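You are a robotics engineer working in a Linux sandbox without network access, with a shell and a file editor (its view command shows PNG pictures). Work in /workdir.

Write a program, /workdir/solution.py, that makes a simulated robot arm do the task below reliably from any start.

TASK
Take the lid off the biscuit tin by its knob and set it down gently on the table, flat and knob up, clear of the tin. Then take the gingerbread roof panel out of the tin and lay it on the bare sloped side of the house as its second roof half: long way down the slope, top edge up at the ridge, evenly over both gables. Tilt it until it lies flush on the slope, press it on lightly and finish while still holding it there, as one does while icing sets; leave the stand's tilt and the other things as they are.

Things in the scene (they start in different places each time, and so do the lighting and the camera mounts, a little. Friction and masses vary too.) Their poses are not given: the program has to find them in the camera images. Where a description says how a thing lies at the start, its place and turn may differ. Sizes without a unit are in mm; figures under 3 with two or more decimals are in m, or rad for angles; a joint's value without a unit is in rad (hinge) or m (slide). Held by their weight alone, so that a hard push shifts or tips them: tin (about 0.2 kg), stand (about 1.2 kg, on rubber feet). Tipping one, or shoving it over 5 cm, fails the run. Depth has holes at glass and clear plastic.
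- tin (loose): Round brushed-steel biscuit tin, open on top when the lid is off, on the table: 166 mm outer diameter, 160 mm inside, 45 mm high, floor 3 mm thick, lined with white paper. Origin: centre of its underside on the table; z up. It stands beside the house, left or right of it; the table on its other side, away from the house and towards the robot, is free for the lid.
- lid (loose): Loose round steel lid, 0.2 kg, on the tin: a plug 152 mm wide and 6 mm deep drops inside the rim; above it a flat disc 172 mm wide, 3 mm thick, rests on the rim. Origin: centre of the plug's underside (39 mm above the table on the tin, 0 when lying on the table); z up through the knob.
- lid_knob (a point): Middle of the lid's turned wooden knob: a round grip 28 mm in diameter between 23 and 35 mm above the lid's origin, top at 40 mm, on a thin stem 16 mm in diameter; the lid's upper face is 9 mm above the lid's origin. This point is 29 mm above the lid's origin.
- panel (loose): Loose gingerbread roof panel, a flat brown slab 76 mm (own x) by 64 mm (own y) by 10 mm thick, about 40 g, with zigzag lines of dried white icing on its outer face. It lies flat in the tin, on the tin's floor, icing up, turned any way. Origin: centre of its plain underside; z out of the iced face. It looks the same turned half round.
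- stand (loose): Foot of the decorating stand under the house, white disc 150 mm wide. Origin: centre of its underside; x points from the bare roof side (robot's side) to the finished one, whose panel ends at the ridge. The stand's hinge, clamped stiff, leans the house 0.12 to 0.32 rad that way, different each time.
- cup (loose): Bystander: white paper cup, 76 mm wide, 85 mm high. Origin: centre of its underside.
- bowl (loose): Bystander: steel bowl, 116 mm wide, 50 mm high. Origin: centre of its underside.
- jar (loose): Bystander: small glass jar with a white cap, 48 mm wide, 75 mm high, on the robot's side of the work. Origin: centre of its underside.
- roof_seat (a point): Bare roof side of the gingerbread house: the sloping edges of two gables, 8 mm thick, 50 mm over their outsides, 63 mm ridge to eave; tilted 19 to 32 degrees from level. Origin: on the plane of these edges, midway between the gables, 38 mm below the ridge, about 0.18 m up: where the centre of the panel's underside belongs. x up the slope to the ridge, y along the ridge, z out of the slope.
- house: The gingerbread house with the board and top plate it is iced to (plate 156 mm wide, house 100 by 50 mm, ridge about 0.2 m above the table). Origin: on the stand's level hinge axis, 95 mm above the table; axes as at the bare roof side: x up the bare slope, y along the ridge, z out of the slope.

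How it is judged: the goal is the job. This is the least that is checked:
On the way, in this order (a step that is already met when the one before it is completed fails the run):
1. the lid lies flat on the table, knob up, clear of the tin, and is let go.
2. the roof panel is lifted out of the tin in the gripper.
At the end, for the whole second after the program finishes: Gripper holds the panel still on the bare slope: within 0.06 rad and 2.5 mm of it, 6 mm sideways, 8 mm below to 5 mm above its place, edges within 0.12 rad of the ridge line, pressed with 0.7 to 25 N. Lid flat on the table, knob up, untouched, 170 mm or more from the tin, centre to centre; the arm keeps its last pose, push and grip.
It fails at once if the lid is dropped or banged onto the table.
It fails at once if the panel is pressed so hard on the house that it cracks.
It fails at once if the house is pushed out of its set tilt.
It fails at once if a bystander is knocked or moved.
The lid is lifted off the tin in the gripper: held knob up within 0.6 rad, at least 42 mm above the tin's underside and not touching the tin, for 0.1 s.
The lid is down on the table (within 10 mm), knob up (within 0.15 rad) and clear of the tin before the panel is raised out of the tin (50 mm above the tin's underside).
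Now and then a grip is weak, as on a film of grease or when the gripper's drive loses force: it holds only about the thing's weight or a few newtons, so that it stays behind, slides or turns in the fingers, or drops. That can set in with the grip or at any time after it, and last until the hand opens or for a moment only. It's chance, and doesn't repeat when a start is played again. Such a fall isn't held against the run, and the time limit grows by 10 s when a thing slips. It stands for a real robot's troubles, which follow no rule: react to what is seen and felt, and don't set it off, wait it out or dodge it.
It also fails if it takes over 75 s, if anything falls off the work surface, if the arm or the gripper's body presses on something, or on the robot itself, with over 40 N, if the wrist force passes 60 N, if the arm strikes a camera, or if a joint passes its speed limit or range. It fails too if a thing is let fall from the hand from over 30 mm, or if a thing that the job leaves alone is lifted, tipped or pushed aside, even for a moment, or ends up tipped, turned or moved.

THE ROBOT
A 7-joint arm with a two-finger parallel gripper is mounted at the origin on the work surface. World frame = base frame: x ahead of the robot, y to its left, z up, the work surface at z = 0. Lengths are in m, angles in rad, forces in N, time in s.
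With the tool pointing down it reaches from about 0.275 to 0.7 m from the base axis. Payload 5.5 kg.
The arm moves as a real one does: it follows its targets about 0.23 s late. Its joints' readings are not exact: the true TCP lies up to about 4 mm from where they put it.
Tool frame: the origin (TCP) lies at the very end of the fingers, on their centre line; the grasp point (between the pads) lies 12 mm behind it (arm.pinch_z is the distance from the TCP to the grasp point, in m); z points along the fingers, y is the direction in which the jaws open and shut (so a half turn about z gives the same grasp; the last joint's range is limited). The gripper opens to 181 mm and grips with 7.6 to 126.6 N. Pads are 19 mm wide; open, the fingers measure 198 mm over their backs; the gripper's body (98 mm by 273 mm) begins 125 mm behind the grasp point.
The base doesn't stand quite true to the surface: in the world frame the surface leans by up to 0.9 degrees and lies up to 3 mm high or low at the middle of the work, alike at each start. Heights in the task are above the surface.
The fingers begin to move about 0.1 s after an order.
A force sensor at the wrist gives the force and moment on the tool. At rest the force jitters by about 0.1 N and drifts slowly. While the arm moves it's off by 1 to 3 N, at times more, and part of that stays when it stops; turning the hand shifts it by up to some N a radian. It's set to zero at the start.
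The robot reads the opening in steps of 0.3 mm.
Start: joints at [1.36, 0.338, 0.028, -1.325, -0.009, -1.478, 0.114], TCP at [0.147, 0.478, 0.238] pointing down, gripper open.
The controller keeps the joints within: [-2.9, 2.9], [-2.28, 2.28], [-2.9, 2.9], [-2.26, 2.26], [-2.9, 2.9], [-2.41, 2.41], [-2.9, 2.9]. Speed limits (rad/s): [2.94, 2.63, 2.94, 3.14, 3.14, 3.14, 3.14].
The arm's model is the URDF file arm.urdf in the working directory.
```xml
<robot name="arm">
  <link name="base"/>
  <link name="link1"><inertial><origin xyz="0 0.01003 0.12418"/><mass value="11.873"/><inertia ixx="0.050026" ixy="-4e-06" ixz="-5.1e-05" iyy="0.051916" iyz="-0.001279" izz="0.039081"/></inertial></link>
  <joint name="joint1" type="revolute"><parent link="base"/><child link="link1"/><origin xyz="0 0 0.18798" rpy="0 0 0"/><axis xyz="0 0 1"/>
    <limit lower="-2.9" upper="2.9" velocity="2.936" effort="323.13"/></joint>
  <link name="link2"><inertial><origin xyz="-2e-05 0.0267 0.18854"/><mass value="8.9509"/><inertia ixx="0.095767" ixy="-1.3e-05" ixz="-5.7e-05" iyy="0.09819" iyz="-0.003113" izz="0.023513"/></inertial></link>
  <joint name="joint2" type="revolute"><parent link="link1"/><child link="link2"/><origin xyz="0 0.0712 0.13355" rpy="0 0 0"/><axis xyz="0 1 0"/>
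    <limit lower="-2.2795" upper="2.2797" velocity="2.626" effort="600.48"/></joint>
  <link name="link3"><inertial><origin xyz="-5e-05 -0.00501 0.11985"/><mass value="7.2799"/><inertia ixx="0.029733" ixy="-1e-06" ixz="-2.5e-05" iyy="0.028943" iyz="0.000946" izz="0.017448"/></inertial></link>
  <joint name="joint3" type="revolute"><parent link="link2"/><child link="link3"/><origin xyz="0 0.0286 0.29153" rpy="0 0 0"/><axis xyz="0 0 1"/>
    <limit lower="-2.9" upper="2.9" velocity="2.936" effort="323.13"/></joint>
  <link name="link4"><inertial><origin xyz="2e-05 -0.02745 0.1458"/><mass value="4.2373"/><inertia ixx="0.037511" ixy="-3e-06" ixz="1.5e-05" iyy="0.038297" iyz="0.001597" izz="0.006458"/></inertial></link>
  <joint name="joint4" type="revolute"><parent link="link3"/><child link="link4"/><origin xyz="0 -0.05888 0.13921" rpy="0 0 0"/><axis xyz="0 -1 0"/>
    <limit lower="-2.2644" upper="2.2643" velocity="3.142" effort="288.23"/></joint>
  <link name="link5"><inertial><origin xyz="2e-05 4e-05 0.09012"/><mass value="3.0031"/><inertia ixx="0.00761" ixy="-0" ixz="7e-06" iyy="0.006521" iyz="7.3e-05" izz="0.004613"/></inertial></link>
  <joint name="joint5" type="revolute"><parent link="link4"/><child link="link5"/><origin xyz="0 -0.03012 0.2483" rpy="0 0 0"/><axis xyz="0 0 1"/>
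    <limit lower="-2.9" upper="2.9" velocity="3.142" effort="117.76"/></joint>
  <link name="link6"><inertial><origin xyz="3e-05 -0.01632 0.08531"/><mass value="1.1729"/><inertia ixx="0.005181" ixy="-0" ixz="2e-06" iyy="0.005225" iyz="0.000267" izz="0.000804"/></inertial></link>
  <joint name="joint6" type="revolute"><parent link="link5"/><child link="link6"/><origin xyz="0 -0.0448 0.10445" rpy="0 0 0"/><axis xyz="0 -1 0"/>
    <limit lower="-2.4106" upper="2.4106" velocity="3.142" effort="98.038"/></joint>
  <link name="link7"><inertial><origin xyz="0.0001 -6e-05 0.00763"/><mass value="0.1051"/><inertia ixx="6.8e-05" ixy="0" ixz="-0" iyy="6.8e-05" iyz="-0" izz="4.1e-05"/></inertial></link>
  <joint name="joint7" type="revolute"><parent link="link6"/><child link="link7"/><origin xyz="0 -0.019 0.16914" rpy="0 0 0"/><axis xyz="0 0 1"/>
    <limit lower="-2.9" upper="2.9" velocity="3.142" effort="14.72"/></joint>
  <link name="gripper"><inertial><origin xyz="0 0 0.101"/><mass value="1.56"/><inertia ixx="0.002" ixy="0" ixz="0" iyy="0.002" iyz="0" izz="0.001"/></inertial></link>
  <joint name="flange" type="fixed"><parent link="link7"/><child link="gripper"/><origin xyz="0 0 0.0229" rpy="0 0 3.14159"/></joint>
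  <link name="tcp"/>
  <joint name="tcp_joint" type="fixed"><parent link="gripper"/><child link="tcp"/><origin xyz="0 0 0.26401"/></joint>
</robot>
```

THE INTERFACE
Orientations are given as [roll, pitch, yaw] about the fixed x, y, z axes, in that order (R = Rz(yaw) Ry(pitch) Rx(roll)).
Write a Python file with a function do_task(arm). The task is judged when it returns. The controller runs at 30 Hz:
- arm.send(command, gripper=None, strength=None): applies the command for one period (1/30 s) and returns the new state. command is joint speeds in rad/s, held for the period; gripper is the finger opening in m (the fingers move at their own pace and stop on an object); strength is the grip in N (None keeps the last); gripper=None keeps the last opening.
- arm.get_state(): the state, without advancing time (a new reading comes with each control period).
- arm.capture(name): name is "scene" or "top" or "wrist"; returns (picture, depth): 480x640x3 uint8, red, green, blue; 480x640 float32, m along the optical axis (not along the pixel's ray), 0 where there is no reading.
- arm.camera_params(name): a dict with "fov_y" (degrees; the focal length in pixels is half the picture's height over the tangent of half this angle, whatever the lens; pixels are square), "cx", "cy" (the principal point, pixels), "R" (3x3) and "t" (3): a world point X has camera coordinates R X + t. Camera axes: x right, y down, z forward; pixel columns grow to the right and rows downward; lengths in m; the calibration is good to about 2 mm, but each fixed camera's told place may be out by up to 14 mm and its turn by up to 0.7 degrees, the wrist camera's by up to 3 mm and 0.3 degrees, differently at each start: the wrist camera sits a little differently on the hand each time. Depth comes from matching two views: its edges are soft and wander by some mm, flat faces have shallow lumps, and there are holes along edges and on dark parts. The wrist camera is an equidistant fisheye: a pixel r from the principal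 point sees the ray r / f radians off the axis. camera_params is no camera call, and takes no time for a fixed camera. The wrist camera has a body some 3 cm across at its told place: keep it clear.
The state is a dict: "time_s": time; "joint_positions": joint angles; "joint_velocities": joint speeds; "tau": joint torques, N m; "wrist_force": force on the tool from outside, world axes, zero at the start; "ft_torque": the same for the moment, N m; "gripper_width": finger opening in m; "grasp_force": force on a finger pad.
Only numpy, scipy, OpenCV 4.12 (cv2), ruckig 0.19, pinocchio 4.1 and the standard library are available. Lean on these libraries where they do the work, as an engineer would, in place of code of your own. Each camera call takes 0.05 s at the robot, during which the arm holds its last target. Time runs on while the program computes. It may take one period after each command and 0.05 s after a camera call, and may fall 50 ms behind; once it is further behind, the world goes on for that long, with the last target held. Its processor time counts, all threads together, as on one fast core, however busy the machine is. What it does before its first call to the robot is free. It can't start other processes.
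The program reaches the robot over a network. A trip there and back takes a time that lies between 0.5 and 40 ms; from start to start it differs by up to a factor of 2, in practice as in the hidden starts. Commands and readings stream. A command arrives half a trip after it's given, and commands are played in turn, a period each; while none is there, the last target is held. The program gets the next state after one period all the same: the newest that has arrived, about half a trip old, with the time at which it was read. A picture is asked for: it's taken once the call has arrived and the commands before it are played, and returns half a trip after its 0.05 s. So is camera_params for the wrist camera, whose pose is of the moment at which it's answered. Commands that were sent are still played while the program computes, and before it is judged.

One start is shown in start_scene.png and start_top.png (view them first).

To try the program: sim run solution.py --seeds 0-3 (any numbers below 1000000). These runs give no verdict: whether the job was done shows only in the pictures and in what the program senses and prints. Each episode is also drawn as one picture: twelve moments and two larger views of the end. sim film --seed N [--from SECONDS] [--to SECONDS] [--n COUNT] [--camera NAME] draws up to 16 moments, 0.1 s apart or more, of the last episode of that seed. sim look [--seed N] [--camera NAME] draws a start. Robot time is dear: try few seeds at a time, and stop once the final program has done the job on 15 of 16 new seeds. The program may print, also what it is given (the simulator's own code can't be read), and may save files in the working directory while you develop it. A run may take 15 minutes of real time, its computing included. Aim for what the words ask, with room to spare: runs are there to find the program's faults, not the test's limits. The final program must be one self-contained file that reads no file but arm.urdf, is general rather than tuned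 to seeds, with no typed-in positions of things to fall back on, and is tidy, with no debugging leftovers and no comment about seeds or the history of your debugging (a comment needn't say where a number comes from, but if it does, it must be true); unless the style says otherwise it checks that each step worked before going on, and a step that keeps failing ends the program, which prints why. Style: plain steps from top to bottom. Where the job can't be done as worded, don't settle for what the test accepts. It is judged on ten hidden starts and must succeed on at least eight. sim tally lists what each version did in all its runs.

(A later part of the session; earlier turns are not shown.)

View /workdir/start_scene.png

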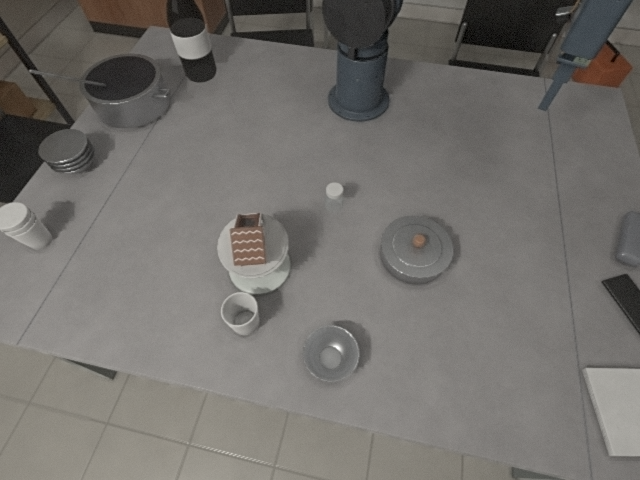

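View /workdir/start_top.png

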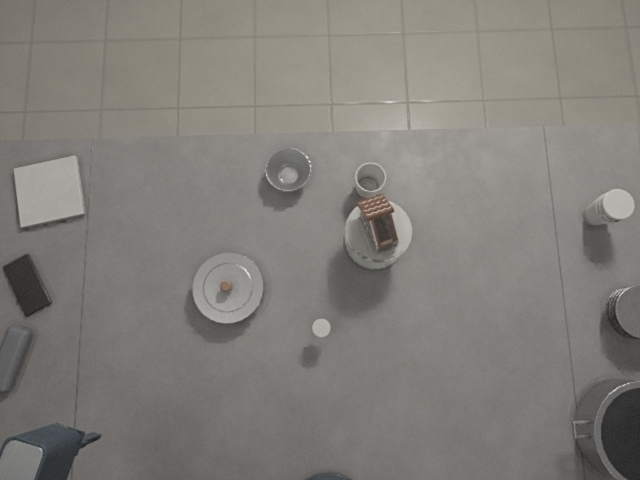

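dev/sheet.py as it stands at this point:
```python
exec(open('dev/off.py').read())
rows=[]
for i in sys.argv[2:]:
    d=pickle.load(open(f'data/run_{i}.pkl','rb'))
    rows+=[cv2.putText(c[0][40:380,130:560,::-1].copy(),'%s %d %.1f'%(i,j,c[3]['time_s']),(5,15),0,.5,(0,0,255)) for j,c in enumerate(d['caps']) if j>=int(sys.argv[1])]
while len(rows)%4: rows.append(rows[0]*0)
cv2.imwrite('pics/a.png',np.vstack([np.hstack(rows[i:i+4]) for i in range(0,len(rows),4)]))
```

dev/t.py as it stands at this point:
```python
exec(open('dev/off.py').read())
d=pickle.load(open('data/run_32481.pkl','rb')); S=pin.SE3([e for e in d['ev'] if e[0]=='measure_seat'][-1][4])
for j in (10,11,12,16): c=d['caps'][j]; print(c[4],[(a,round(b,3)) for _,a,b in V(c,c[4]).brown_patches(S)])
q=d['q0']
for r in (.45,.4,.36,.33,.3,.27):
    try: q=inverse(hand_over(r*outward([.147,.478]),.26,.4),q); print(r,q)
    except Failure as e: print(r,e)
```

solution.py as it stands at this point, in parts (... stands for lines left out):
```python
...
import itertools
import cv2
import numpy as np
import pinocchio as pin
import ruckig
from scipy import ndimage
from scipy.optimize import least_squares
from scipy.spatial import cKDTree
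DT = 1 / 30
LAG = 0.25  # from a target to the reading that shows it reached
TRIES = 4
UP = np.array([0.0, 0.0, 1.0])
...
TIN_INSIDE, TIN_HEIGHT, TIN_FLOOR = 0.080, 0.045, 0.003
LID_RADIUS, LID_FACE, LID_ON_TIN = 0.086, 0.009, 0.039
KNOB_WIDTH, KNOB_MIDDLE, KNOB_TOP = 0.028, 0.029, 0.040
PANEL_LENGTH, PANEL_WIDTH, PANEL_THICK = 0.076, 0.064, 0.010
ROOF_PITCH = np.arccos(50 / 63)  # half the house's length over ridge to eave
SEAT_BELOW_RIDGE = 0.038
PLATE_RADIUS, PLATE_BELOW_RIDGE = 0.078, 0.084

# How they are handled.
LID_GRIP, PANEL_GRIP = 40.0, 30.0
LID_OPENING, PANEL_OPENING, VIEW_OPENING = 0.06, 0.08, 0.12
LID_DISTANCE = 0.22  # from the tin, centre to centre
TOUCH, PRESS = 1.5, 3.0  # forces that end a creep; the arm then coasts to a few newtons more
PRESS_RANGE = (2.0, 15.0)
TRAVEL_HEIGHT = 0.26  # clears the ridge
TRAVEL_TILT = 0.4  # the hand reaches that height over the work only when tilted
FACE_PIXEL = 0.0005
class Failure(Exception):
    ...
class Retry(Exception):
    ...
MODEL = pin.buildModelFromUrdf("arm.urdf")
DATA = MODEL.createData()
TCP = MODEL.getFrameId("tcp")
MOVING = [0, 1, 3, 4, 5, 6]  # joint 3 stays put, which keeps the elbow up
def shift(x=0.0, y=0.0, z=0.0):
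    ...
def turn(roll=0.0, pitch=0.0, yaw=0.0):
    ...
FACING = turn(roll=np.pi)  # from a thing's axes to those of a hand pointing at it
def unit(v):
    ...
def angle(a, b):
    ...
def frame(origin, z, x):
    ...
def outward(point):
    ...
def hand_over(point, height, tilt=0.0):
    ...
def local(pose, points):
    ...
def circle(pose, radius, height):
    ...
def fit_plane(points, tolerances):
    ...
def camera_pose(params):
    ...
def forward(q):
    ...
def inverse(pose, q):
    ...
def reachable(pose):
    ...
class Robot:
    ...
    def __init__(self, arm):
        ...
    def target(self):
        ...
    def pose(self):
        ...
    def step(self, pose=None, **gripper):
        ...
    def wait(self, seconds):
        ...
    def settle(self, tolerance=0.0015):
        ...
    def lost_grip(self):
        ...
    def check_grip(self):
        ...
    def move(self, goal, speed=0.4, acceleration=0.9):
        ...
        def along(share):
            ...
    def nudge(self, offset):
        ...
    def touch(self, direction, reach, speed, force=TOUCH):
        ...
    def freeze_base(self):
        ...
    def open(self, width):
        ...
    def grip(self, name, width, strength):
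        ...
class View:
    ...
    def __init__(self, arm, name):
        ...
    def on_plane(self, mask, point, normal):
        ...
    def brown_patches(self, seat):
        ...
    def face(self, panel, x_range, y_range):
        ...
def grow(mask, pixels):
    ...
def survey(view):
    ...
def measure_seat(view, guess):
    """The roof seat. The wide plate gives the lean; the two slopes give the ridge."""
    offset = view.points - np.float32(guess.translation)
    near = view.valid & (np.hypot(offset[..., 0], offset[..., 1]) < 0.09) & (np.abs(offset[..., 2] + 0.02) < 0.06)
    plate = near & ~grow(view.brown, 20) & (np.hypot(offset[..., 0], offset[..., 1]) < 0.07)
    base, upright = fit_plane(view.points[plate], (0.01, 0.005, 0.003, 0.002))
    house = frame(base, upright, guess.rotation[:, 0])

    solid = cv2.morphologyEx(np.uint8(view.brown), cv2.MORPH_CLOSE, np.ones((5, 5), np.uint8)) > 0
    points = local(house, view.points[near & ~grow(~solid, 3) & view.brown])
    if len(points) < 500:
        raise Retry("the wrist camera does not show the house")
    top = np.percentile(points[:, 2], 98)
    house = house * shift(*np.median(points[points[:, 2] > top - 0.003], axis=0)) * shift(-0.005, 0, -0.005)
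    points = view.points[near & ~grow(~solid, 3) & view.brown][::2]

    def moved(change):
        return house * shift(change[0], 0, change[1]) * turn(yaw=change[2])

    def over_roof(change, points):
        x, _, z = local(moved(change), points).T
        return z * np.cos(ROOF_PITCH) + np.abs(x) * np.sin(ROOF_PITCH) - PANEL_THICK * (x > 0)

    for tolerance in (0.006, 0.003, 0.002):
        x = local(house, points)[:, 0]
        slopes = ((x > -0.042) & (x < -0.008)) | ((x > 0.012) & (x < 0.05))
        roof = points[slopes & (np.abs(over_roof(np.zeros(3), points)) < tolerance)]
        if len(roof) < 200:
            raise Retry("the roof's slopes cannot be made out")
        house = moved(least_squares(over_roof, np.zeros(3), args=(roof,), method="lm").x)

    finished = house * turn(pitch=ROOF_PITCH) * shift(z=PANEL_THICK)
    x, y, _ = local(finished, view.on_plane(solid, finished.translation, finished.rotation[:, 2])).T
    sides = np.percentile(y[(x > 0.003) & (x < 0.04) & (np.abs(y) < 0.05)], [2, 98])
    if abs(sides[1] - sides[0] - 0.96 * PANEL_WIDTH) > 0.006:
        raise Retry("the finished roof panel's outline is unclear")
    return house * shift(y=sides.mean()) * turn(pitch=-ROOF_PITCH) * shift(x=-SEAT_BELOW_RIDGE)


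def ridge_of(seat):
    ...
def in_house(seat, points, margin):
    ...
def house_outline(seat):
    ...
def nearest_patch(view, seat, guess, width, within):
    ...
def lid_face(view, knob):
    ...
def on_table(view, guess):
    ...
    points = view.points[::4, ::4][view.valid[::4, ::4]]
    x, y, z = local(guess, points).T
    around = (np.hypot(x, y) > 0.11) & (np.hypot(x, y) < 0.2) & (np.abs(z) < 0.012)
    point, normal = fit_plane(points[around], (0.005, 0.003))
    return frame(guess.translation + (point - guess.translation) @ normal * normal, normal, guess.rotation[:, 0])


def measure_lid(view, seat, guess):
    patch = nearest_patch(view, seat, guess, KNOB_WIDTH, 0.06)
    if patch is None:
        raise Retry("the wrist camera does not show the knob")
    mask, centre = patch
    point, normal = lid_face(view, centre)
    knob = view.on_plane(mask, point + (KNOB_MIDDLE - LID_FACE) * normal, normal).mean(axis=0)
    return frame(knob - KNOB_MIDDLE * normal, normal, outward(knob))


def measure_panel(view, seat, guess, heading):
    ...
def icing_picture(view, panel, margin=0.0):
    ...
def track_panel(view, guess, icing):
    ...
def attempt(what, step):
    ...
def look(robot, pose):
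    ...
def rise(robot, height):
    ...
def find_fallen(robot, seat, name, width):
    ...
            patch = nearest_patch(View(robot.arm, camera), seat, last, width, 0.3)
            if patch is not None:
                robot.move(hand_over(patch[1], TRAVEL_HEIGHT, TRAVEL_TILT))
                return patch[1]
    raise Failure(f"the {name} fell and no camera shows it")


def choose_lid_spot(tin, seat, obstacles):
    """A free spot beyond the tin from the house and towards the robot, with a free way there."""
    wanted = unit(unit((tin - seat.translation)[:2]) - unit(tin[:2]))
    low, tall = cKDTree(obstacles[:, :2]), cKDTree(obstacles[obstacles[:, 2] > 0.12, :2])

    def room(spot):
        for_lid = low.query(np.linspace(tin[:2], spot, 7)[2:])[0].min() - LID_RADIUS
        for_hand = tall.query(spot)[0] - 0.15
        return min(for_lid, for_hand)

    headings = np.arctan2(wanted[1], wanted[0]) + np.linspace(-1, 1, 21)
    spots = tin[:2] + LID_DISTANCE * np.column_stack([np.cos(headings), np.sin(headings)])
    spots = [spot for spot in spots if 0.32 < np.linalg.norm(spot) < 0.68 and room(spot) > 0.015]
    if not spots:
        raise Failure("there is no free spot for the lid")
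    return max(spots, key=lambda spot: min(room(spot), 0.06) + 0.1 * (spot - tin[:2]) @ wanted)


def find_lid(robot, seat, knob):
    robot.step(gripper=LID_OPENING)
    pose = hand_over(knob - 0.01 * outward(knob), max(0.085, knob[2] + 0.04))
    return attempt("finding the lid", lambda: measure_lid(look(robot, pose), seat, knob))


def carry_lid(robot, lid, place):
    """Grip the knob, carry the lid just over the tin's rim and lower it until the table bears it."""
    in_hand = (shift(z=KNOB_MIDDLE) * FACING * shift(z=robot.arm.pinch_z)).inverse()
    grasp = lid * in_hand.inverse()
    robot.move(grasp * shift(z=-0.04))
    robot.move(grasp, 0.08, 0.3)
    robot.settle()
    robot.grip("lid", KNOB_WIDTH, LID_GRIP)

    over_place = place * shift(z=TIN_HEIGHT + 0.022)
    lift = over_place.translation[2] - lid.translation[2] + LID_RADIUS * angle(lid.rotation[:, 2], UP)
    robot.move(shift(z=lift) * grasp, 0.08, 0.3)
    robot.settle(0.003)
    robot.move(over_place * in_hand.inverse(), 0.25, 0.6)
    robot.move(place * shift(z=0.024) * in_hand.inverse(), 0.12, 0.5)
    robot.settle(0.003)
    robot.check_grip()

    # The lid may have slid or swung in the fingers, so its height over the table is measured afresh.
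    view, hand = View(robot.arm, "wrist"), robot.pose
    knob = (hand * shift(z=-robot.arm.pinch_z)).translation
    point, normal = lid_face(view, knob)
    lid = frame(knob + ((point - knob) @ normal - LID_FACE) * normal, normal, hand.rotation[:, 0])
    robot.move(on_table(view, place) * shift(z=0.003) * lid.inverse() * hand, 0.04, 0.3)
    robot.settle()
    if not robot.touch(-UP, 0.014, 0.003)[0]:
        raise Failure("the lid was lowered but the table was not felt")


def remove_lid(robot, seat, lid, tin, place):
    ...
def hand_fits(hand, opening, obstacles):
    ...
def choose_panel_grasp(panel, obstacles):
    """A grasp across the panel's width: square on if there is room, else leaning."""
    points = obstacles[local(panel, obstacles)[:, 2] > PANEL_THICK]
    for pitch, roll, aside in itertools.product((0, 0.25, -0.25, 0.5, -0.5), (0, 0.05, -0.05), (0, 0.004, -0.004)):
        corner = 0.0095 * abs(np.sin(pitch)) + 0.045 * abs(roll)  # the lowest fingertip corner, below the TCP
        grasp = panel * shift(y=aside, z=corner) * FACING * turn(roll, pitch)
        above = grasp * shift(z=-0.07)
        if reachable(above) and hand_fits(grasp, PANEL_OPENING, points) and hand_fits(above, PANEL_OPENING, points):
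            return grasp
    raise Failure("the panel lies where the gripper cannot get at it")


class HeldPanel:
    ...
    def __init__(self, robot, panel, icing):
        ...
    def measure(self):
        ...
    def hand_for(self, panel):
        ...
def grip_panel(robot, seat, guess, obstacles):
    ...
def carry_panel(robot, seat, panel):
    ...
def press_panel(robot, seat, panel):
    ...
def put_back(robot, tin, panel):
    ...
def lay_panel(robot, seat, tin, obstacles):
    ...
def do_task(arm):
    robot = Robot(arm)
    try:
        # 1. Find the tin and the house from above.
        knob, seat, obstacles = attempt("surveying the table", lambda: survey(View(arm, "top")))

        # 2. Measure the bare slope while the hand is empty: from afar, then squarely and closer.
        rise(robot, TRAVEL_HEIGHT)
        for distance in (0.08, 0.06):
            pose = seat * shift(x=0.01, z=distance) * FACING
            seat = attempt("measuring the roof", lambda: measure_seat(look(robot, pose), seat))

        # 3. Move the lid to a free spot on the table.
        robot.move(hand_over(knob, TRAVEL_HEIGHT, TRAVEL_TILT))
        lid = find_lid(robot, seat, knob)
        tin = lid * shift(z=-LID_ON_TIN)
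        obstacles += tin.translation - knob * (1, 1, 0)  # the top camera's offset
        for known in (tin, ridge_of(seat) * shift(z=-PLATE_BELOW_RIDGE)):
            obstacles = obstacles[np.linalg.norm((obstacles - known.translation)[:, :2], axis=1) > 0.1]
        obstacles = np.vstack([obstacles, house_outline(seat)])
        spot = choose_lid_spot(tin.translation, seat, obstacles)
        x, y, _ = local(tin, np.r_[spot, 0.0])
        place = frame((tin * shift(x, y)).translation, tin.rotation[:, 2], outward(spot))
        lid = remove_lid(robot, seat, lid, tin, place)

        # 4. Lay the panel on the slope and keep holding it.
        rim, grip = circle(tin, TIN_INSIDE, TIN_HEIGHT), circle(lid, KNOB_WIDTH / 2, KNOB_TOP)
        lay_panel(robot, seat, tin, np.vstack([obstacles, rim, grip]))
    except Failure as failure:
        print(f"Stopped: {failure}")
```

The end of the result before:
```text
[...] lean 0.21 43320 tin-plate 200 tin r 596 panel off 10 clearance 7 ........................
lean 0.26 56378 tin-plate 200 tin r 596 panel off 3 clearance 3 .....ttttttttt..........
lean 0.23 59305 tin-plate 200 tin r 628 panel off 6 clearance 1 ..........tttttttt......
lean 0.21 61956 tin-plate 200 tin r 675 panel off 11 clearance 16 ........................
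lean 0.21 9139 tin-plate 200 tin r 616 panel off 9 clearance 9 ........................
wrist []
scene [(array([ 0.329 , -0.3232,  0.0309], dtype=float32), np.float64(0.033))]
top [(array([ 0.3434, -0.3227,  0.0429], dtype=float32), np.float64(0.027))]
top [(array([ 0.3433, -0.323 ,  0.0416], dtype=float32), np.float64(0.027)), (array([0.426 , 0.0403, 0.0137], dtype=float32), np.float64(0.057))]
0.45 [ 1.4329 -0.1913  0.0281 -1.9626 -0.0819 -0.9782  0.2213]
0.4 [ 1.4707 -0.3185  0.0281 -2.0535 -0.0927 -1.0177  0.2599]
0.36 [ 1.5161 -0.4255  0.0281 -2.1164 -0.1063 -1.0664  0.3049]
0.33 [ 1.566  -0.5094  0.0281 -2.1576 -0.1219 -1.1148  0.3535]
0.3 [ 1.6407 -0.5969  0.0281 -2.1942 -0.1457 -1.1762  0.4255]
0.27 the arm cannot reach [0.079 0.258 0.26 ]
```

```bash
cd /workdir; cat dev/ed.py - > dev/e5.py <<'E'
rep('for pitch, roll, aside in itertools.product((0, 0.25, -0.25, 0.5, -0.5), (0, 0.05, -0.05), (0, 0.004, -0.004)):','for pitch, aside, roll in itertools.product((0, 0.25, -0.25, 0.5, -0.5), (0, 0.006, -0.006), (0, 0.05, -0.05)):')
rep('0.06, 0.08, 0.12','0.06, 0.086, 0.12')
open('solution.py','w').write(s)
E
python3 dev/e5.py
sed -i "s/^_PLANS=.*/_PLANS={61956:{0:0.4,2:1.3},32309:{0:1.65},32481:{1:6.9}}/" dev/fault.py
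cat >> dev/fault.py <<'E'
_cg=choose_panel_grasp
def choose_panel_grasp(p,o):
    g=_cg(p,o)
    return p*shift(z=.00225)*FACING*turn(roll=.05) if p.translation[1]>.1 and p.translation[0]>.5 else g
E
cat solution.py dev/wrap.py dev/fault.py > dev/run_faults.py; sim run dev/run_faults.py --seeds 5,6,9; python3 dev/sheet.py 4 32309 32481; sim tally | tail -2
```

View /workdir/pics/a.png

```text
seed 5: ran (62.66 s, 0.11 s of it while the program computed)
  peaks (forces smoothed over 0.04 s; joint_speed as a share of its limit): {'wrist_N': 8.93, 'joint_speed': 0.47}
  printed:
    [10.7] INJECTED 0
    [11.1] moving the lid: the lid slipped out of the fingers
    [27.7] The lid lies flat, 220 mm from the tin.
    [36.9] INJECTED 2
    [37.8] laying the panel: the panel slipped out of the fingers
    [60.2] Holding the panel: +0.7 mm up the slope, -0.1 mm sideways, +0.3 mm off it, tilted 0.003 rad, turned -0.001 rad, pressed with 5.7 N.
    after [5.6, 5.5, 5.6, 5.6, 5.6]
    id 61956
seed 6: ran (49.9 s, 0.05 s of it while the program computed)
  peaks (forces smoothed over 0.04 s; joint_speed as a share of its limit): {'wrist_N': 13.34, 'joint_speed': 0.36}
  printed:
    [11.8] INJECTED 0
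    [12.5] moving the lid: the lid slipped out of the fingers
    [28.9] The lid lies flat, 221 mm from the tin.
    [47.4] Holding the panel: +0.0 mm up the slope, -0.8 mm sideways, -0.1 mm off it, tilted 0.010 rad, turned -0.000 rad, pressed with 6.1 N.
    after [5.8, 5.7, 5.9, 5.8, 5.6]
    id 32309
seed 9: ran (40.78 s, 0.1 s of it while the program computed)
  peaks (forces smoothed over 0.04 s; joint_speed as a share of its limit): {'wrist_N': 13.5, 'joint_speed': 0.47}
  printed:
    [17.5] The lid lies flat, 220 mm from the tin.
    [32.9] INJECTED 1
    [33.2] laying the panel: the panel slipped out of the fingers
    [38.3] Stopped: the panel lies icing down, and this program cannot turn it over
    after [0.1, -0.4, -0.2, -0.3, -0.2]
    id 32481
seed 5 drawn, picture: /workdir/pics/film_29_5.png
seed 6 drawn, picture: /workdir/pics/film_29_6.png
seed 9 drawn, picture: /workdir/pics/film_29_9.png
3 run
version 7, dev/run_faults.py: 3 runs, on seeds 5-6,9; peak wrist force 14 N, highest fall 48 mm, largest shift of a thing to be left alone 17 mm
The program as it stands hasn't run.
```

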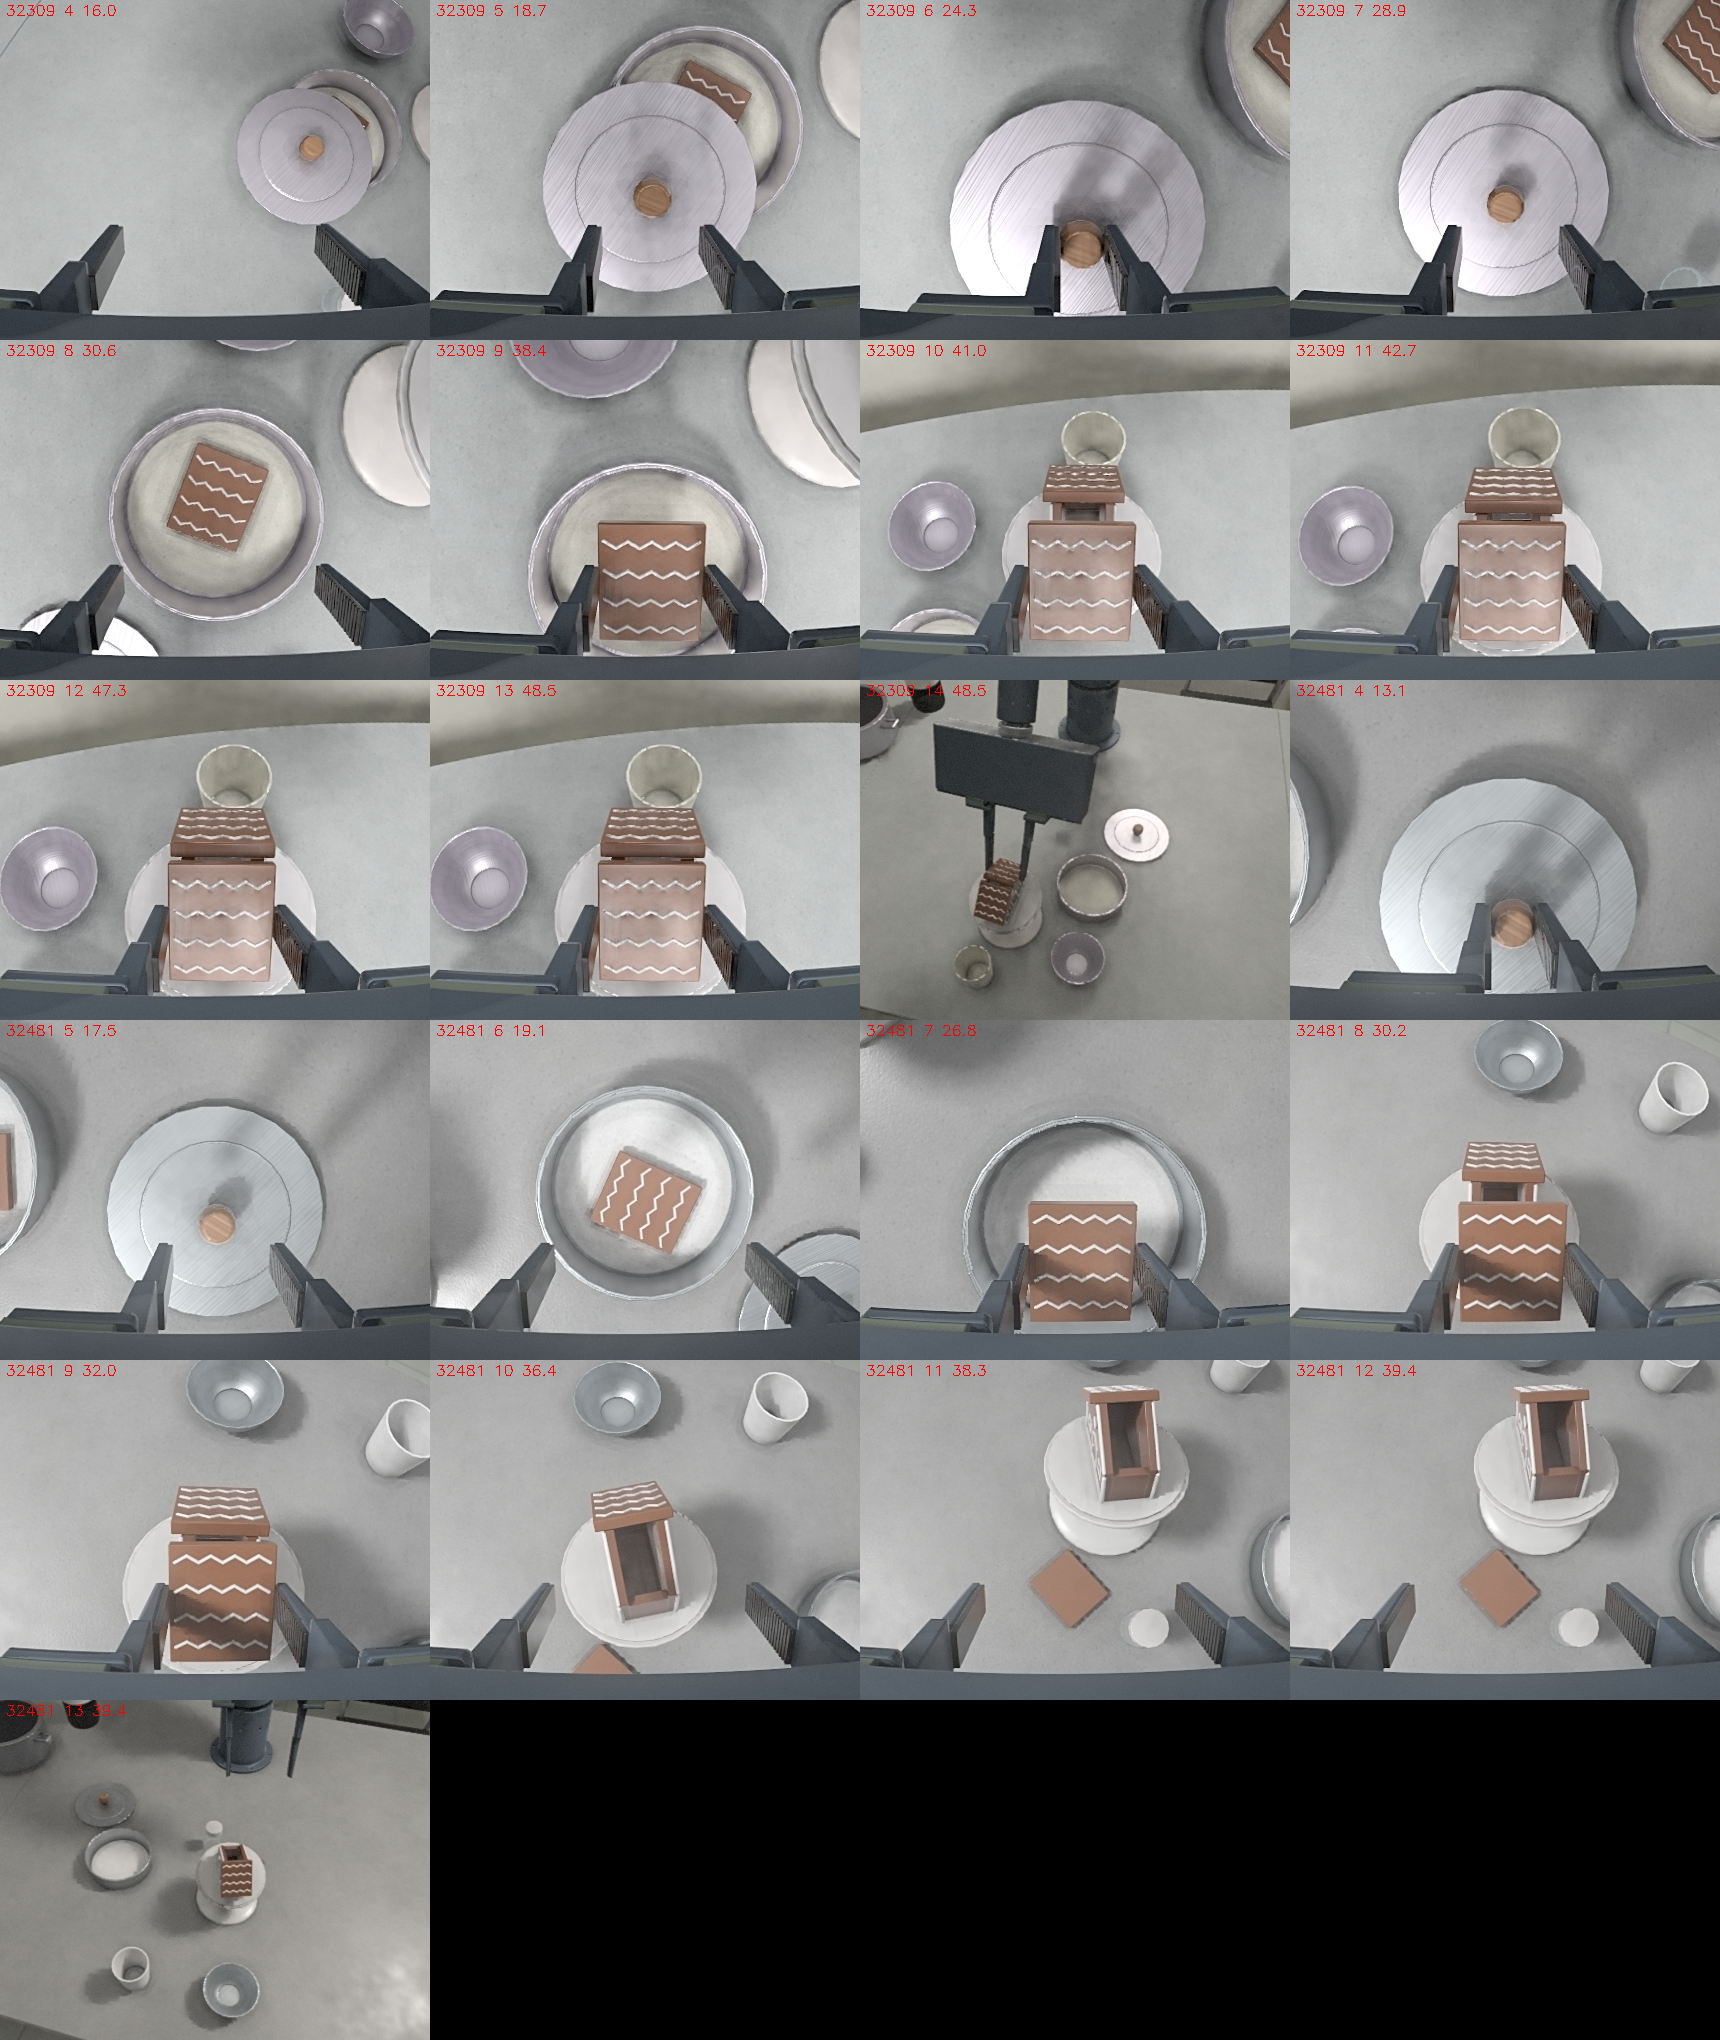

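```bash
cd /workdir; cat > dev/t.py <<'E'
exec(open('dev/off.py').read())
d=pickle.load(open('data/run_32481.pkl','rb')); tin=[pin.SE3(e[4]) for e in d['ev'] if e[0]=='measure_lid'][0]
k,_,o=survey(V(d['caps'][0],'top')); o[:,:2]+=(tin.translation-k)[:2]
v=V(d['caps'][11]); 
for p in (o,v.points[v.valid]):
    m=(abs(p[:,2]-.076)<.008)&(np.linalg.norm(p[:,:2]-[.39,-.01],axis=1)<.07); print('jar',p[m].mean(0),m.sum())
E
python3 dev/t.py
cat dev/ed.py - > dev/e6.py <<'E'
rep('''        raise Failure("the lid was lowered but the table was not felt")''','''        print("moving the lid: it slides up in the fingers on the table")''')
block('        obstacles += tin.translation','        lid = remove_lid','''        obstacles = refine_obstacles(obstacles, knob, tin, seat)
        place = choose_lid_place(tin, seat, obstacles)
''')
block('def choose_lid_spot','def find_lid','''def refine_obstacles(points, knob, tin, seat):
    """The top camera's points without its offset and the closed tin, and with the house as measured."""
    points = points + tin.translation - knob * (1, 1, 0)
    for known in (tin, ridge_of(seat) * shift(z=-PLATE_BELOW_RIDGE)):
        points = points[np.linalg.norm((points - known.translation)[:, :2], axis=1) > 0.1]
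    return np.vstack([points, house_outline(seat)])


def choose_lid_place(tin, seat, obstacles):
    """A free place beyond the tin from the house and towards the robot, with a free way there."""
    start = tin.translation[:2]
    wanted = unit(unit(start - seat.translation[:2]) - unit(start))
    low, tall = cKDTree(obstacles[:, :2]), cKDTree(obstacles[obstacles[:, 2] > 0.12, :2])

    def room(spot):
        for_lid = low.query(np.linspace(start, spot, 7)[2:])[0].min() - LID_RADIUS
        for_hand = tall.query(spot)[0] - 0.15
        return min(for_lid, for_hand)

    headings = np.arctan2(wanted[1], wanted[0]) + np.linspace(-1, 1, 21)
    spots = start + LID_DISTANCE * np.column_stack([np.cos(headings), np.sin(headings)])
    spots = [spot for spot in spots if 0.35 < np.linalg.norm(spot) < 0.68 and room(spot) > 0.015]
    if not spots:
        raise Failure("there is no free place for the lid")
    spot = max(spots, key=lambda spot: min(room(spot), 0.06) + 0.1 * (spot - start) @ wanted)
    x, y, _ = local(tin, np.r_[spot, 0.0])
    return frame((tin * shift(x, y)).translation, tin.rotation[:, 2], outward(spot))


''')
rep('''    points = local(house, view.points[near & ~grow(~solid, 3) & view.brown])
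    if len(points) < 500:
        raise Retry("the wrist camera does not show the house")
    top = np.percentile(points[:, 2], 98)
    house = house * shift(*np.median(points[points[:, 2] > top - 0.003], axis=0)) * shift(-0.005, 0, -0.005)
    points = view.points[near & ~grow(~solid, 3) & view.brown][::2]
''','''    points = view.points[near & ~grow(~solid, 3) & view.brown][::2]
    if len(points) < 250:
        raise Retry("the wrist camera does not show the house")
    # The fit starts just in front of and below the finished panel's top edge.
    seen = local(house, points)
    crest = np.median(seen[seen[:, 2] > np.percentile(seen[:, 2], 98) - 0.003], axis=0)
    house = house * shift(*crest) * shift(x=-0.005, z=-0.005)
''')
rep('''    finished = house * turn''','''    # The finished panel's two sides give the middle of the ridge.
    finished = house * turn''')
open('solution.py','w').write(s)
E
python3 dev/e6.py; sim run solution.py --seeds 100-107
```

```text
jar [0.4068 0.0095 0.0742] 56
jar [0.3927 0.0062 0.0756] 1162
seed 100: ran (37.31 s)
  peaks (forces smoothed over 0.04 s; joint_speed as a share of its limit): {'wrist_N': 7.48, 'joint_speed': 0.46}
  printed:
    The lid lies flat, 222 mm from the tin.
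    Holding the panel: +0.5 mm up the slope, -0.4 mm sideways, +0.5 mm off it, tilted 0.002 rad, turned -0.000 rad, pressed with 5.7 N.
seed 101: ran (36.7 s, 0.05 s of it while the program computed)
  peaks (forces smoothed over 0.04 s; joint_speed as a share of its limit): {'wrist_N': 12.82, 'joint_speed': 0.33}
  printed:
    The lid lies flat, 219 mm from the tin.
    Holding the panel: +0.6 mm up the slope, +0.9 mm sideways, +0.5 mm off it, tilted 0.008 rad, turned +0.000 rad, pressed with 5.0 N.
seed 102: ran (38.11 s)
  peaks (forces smoothed over 0.04 s; joint_speed as a share of its limit): {'wrist_N': 10.76, 'joint_speed': 0.44}
  printed:
    The lid lies flat, 221 mm from the tin.
    Holding the panel: +0.7 mm up the slope, -0.1 mm sideways, +0.0 mm off it, tilted 0.002 rad, turned +0.000 rad, pressed with 7.8 N.
seed 103: ran (38.07 s, 0.05 s of it while the program computed)
  peaks (forces smoothed over 0.04 s; joint_speed as a share of its limit): {'wrist_N': 8.83, 'joint_speed': 0.47}
  printed:
    The lid lies flat, 221 mm from the tin.
    Holding the panel: +0.6 mm up the slope, +0.3 mm sideways, +0.6 mm off it, tilted 0.002 rad, turned +0.000 rad, pressed with 7.2 N.
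seed 104: ran (38.23 s)
  peaks (forces smoothed over 0.04 s; joint_speed as a share of its limit): {'wrist_N': 8.7, 'joint_speed': 0.52}
  printed:
    The lid lies flat, 221 mm from the tin.
    Holding the panel: +0.5 mm up the slope, -0.4 mm sideways, +0.3 mm off it, tilted 0.002 rad, turned -0.000 rad, pressed with 6.7 N.
seed 105: ran (37.92 s)
  peaks (forces smoothed over 0.04 s; joint_speed as a share of its limit): {'wrist_N': 8.51, 'joint_speed': 0.46}
  printed:
    The lid lies flat, 219 mm from the tin.
    Holding the panel: +0.4 mm up the slope, -0.9 mm sideways, +0.5 mm off it, tilted 0.001 rad, turned -0.000 rad, pressed with 6.9 N.
seed 106: ran (37.9 s)
  peaks (forces smoothed over 0.04 s; joint_speed as a share of its limit): {'wrist_N': 8.24, 'joint_speed': 0.47}
  printed:
    The lid lies flat, 219 mm from the tin.
    Holding the panel: +0.8 mm up the slope, -0.2 mm sideways, +0.1 mm off it, tilted 0.002 rad, turned -0.001 rad, pressed with 6.5 N.
seed 107: ran (37.83 s, 0.05 s of it while the program computed)
  peaks (forces smoothed over 0.04 s; joint_speed as a share of its limit): {'wrist_N': 6.46, 'joint_speed': 0.53}
  printed:
    The lid lies flat, 222 mm from the tin.
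    Holding the panel: +0.5 mm up the slope, -0.3 mm sideways, +0.8 mm off it, tilted 0.008 rad, turned +0.001 rad, pressed with 4.8 N.
seed 100 drawn, picture: /workdir/pics/film_37_100.png
seed 101 drawn, picture: /workdir/pics/film_37_101.png
seed 102 drawn, picture: /workdir/pics/film_37_102.png
seed 103 drawn, picture: /workdir/pics/film_37_103.png
seed 104 drawn, picture: /workdir/pics/film_37_104.png
seed 105 drawn, picture: /workdir/pics/film_37_105.png
seed 106 drawn, picture: /workdir/pics/film_37_106.png
seed 107 drawn, picture: /workdir/pics/film_37_107.png
8 run
```

```bash
cd /workdir; sim run solution.py --seeds 108-115; sim tally | tail -2; python3 - <<'E'
import cv2,glob,numpy as np
T=[]
for s in range(100,116):
    im=cv2.imread(sorted(glob.glob(f'pics/film_*_{s}.png'))[-1])[675:]
    t=np.hstack([cv2.resize(im[150:310,240:400],(300,300),interpolation=cv2.INTER_CUBIC),cv2.resize(im[80:440,680:1120],(367,300))]); cv2.putText(t,str(s),(5,20),0,.7,(0,0,255),2); T.append(t)
T+=[T[0]*0]*2
cv2.imwrite('pics/a.png',np.vstack([np.hstack(T[i:i+3]) for i in range(0,18,3)]))
E
```

View /workdir/pics/a.png

```text
seed 108: ran (38.5 s, 0.05 s of it while the program computed)
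  peaks (forces smoothed over 0.04 s; joint_speed as a share of its limit): {'wrist_N': 12.5, 'joint_speed': 0.53}
  printed:
    The lid lies flat, 222 mm from the tin.
    Holding the panel: +0.6 mm up the slope, -0.2 mm sideways, +0.0 mm off it, tilted 0.001 rad, turned +0.001 rad, pressed with 6.5 N.
seed 109: ran (37.91 s, 0.05 s of it while the program computed)
  peaks (forces smoothed over 0.04 s; joint_speed as a share of its limit): {'wrist_N': 13.34, 'joint_speed': 0.49}
  printed:
    The lid lies flat, 221 mm from the tin.
    Holding the panel: +0.7 mm up the slope, -0.1 mm sideways, +0.2 mm off it, tilted 0.003 rad, turned -0.001 rad, pressed with 7.7 N.
seed 110: ran (36.87 s)
  peaks (forces smoothed over 0.04 s; joint_speed as a share of its limit): {'wrist_N': 11.66, 'joint_speed': 0.32}
  printed:
    The lid lies flat, 219 mm from the tin.
    Holding the panel: +0.6 mm up the slope, +0.3 mm sideways, +0.2 mm off it, tilted 0.004 rad, turned +0.000 rad, pressed with 6.3 N.
seed 111: ran (37.83 s, 0.05 s of it while the program computed)
  peaks (forces smoothed over 0.04 s; joint_speed as a share of its limit): {'wrist_N': 13.19, 'joint_speed': 0.5}
  printed:
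    The lid lies flat, 221 mm from the tin.
    Holding the panel: -0.3 mm up the slope, -0.6 mm sideways, +0.7 mm off it, tilted 0.010 rad, turned -0.000 rad, pressed with 5.8 N.
seed 112: ran (38.35 s)
  peaks (forces smoothed over 0.04 s; joint_speed as a share of its limit): {'wrist_N': 14.3, 'joint_speed': 0.48}
  printed:
    The lid lies flat, 221 mm from the tin.
    Holding the panel: +0.2 mm up the slope, +0.3 mm sideways, -0.0 mm off it, tilted 0.011 rad, turned +0.000 rad, pressed with 6.0 N.
seed 113: ran (38.22 s)
  peaks (forces smoothed over 0.04 s; joint_speed as a share of its limit): {'wrist_N': 14.92, 'joint_speed': 0.46}
  printed:
    The lid lies flat, 221 mm from the tin.
    Holding the panel: +0.7 mm up the slope, +0.0 mm sideways, +0.6 mm off it, tilted 0.004 rad, turned +0.000 rad, pressed with 5.9 N.
seed 114: ran (37.97 s)
  peaks (forces smoothed over 0.04 s; joint_speed as a share of its limit): {'wrist_N': 8.32, 'joint_speed': 0.33}
  printed:
    The lid lies flat, 219 mm from the tin.
    Holding the panel: +0.1 mm up the slope, -0.4 mm sideways, +0.1 mm off it, tilted 0.008 rad, turned -0.000 rad, pressed with 5.3 N.
seed 115: ran (38.58 s)
  peaks (forces smoothed over 0.04 s; joint_speed as a share of its limit): {'wrist_N': 16.01, 'joint_speed': 0.32}
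  printed:
    The lid lies flat, 218 mm from the tin.
    Holding the panel: +0.4 mm up the slope, -0.1 mm sideways, +0.4 mm off it, tilted 0.009 rad, turned -0.000 rad, pressed with 2.1 N.
seed 108 drawn, picture: /workdir/pics/film_45_108.png
seed 109 drawn, picture: /workdir/pics/film_45_109.png
seed 110 drawn, picture: /workdir/pics/film_45_110.png
seed 111 drawn, picture: /workdir/pics/film_45_111.png
seed 112 drawn, picture: /workdir/pics/film_45_112.png
seed 113 drawn, picture: /workdir/pics/film_45_113.png
seed 114 drawn, picture: /workdir/pics/film_45_114.png
seed 115 drawn, picture: /workdir/pics/film_45_115.png
8 run
version 7, dev/run_faults.py: 3 runs, on seeds 5-6,9; peak wrist force 14 N, highest fall 48 mm, largest shift of a thing to be left alone 17 mm
version 8, solution.py as it stands: 16 runs, on seeds 100-115; peak wrist force 16 N, highest fall 0 mm, largest shift of a thing to be left alone 0 mm
```

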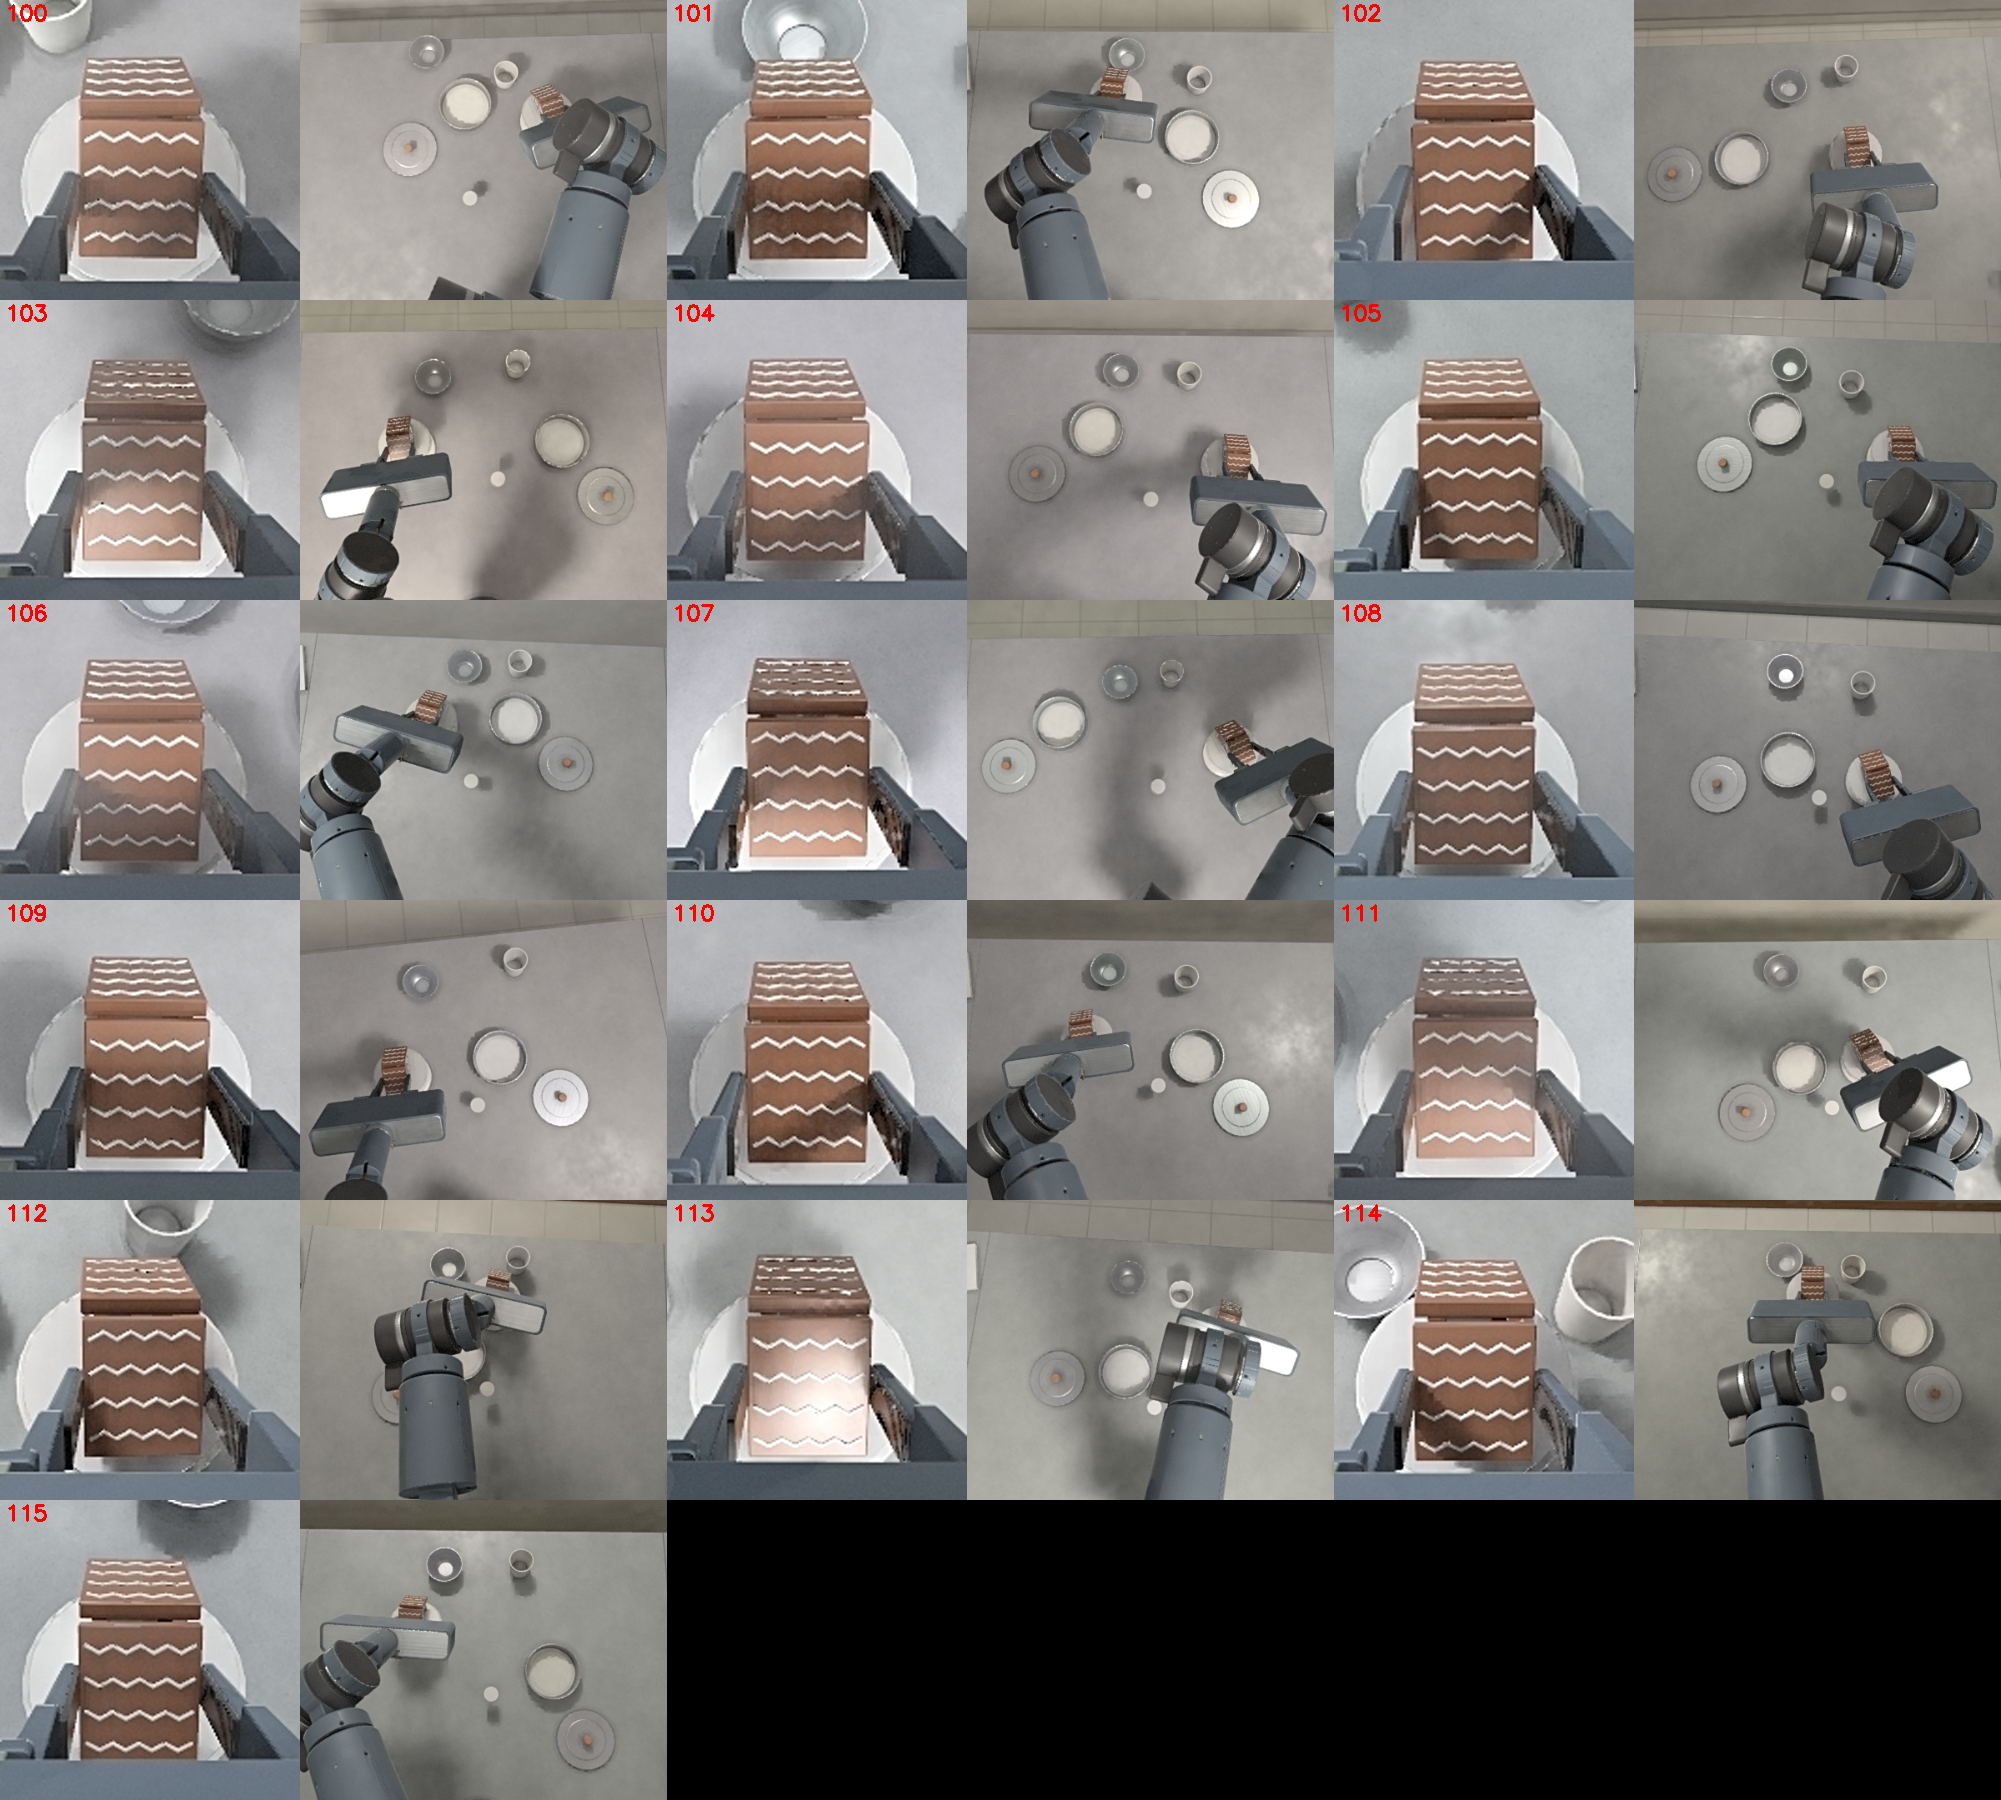

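```bash
cd /workdir; grep -nEi 'seed|debug|pickle|data/|todo' solution.py; python3 - <<'E'
import ast,re
s=open('solution.py').read(); t=ast.parse(s)
names={n.name for n in ast.walk(t) if isinstance(n,(ast.FunctionDef,ast.ClassDef))}|{n.id for n in ast.walk(t) if isinstance(n,ast.Name) and isinstance(n.ctx,ast.Store)}
print('used once:',[n for n in names if len(re.findall(r'\b'+n+r'\b',s))<2], len(s.splitlines()),'lines')
E
sim tally | tail -1
```

```text
used once: ['do_task'] 809 lines
version 8, solution.py as it stands: 16 runs, on seeds 100-115; peak wrist force 16 N, highest fall 0 mm, largest shift of a thing to be left alone 0 mm
```

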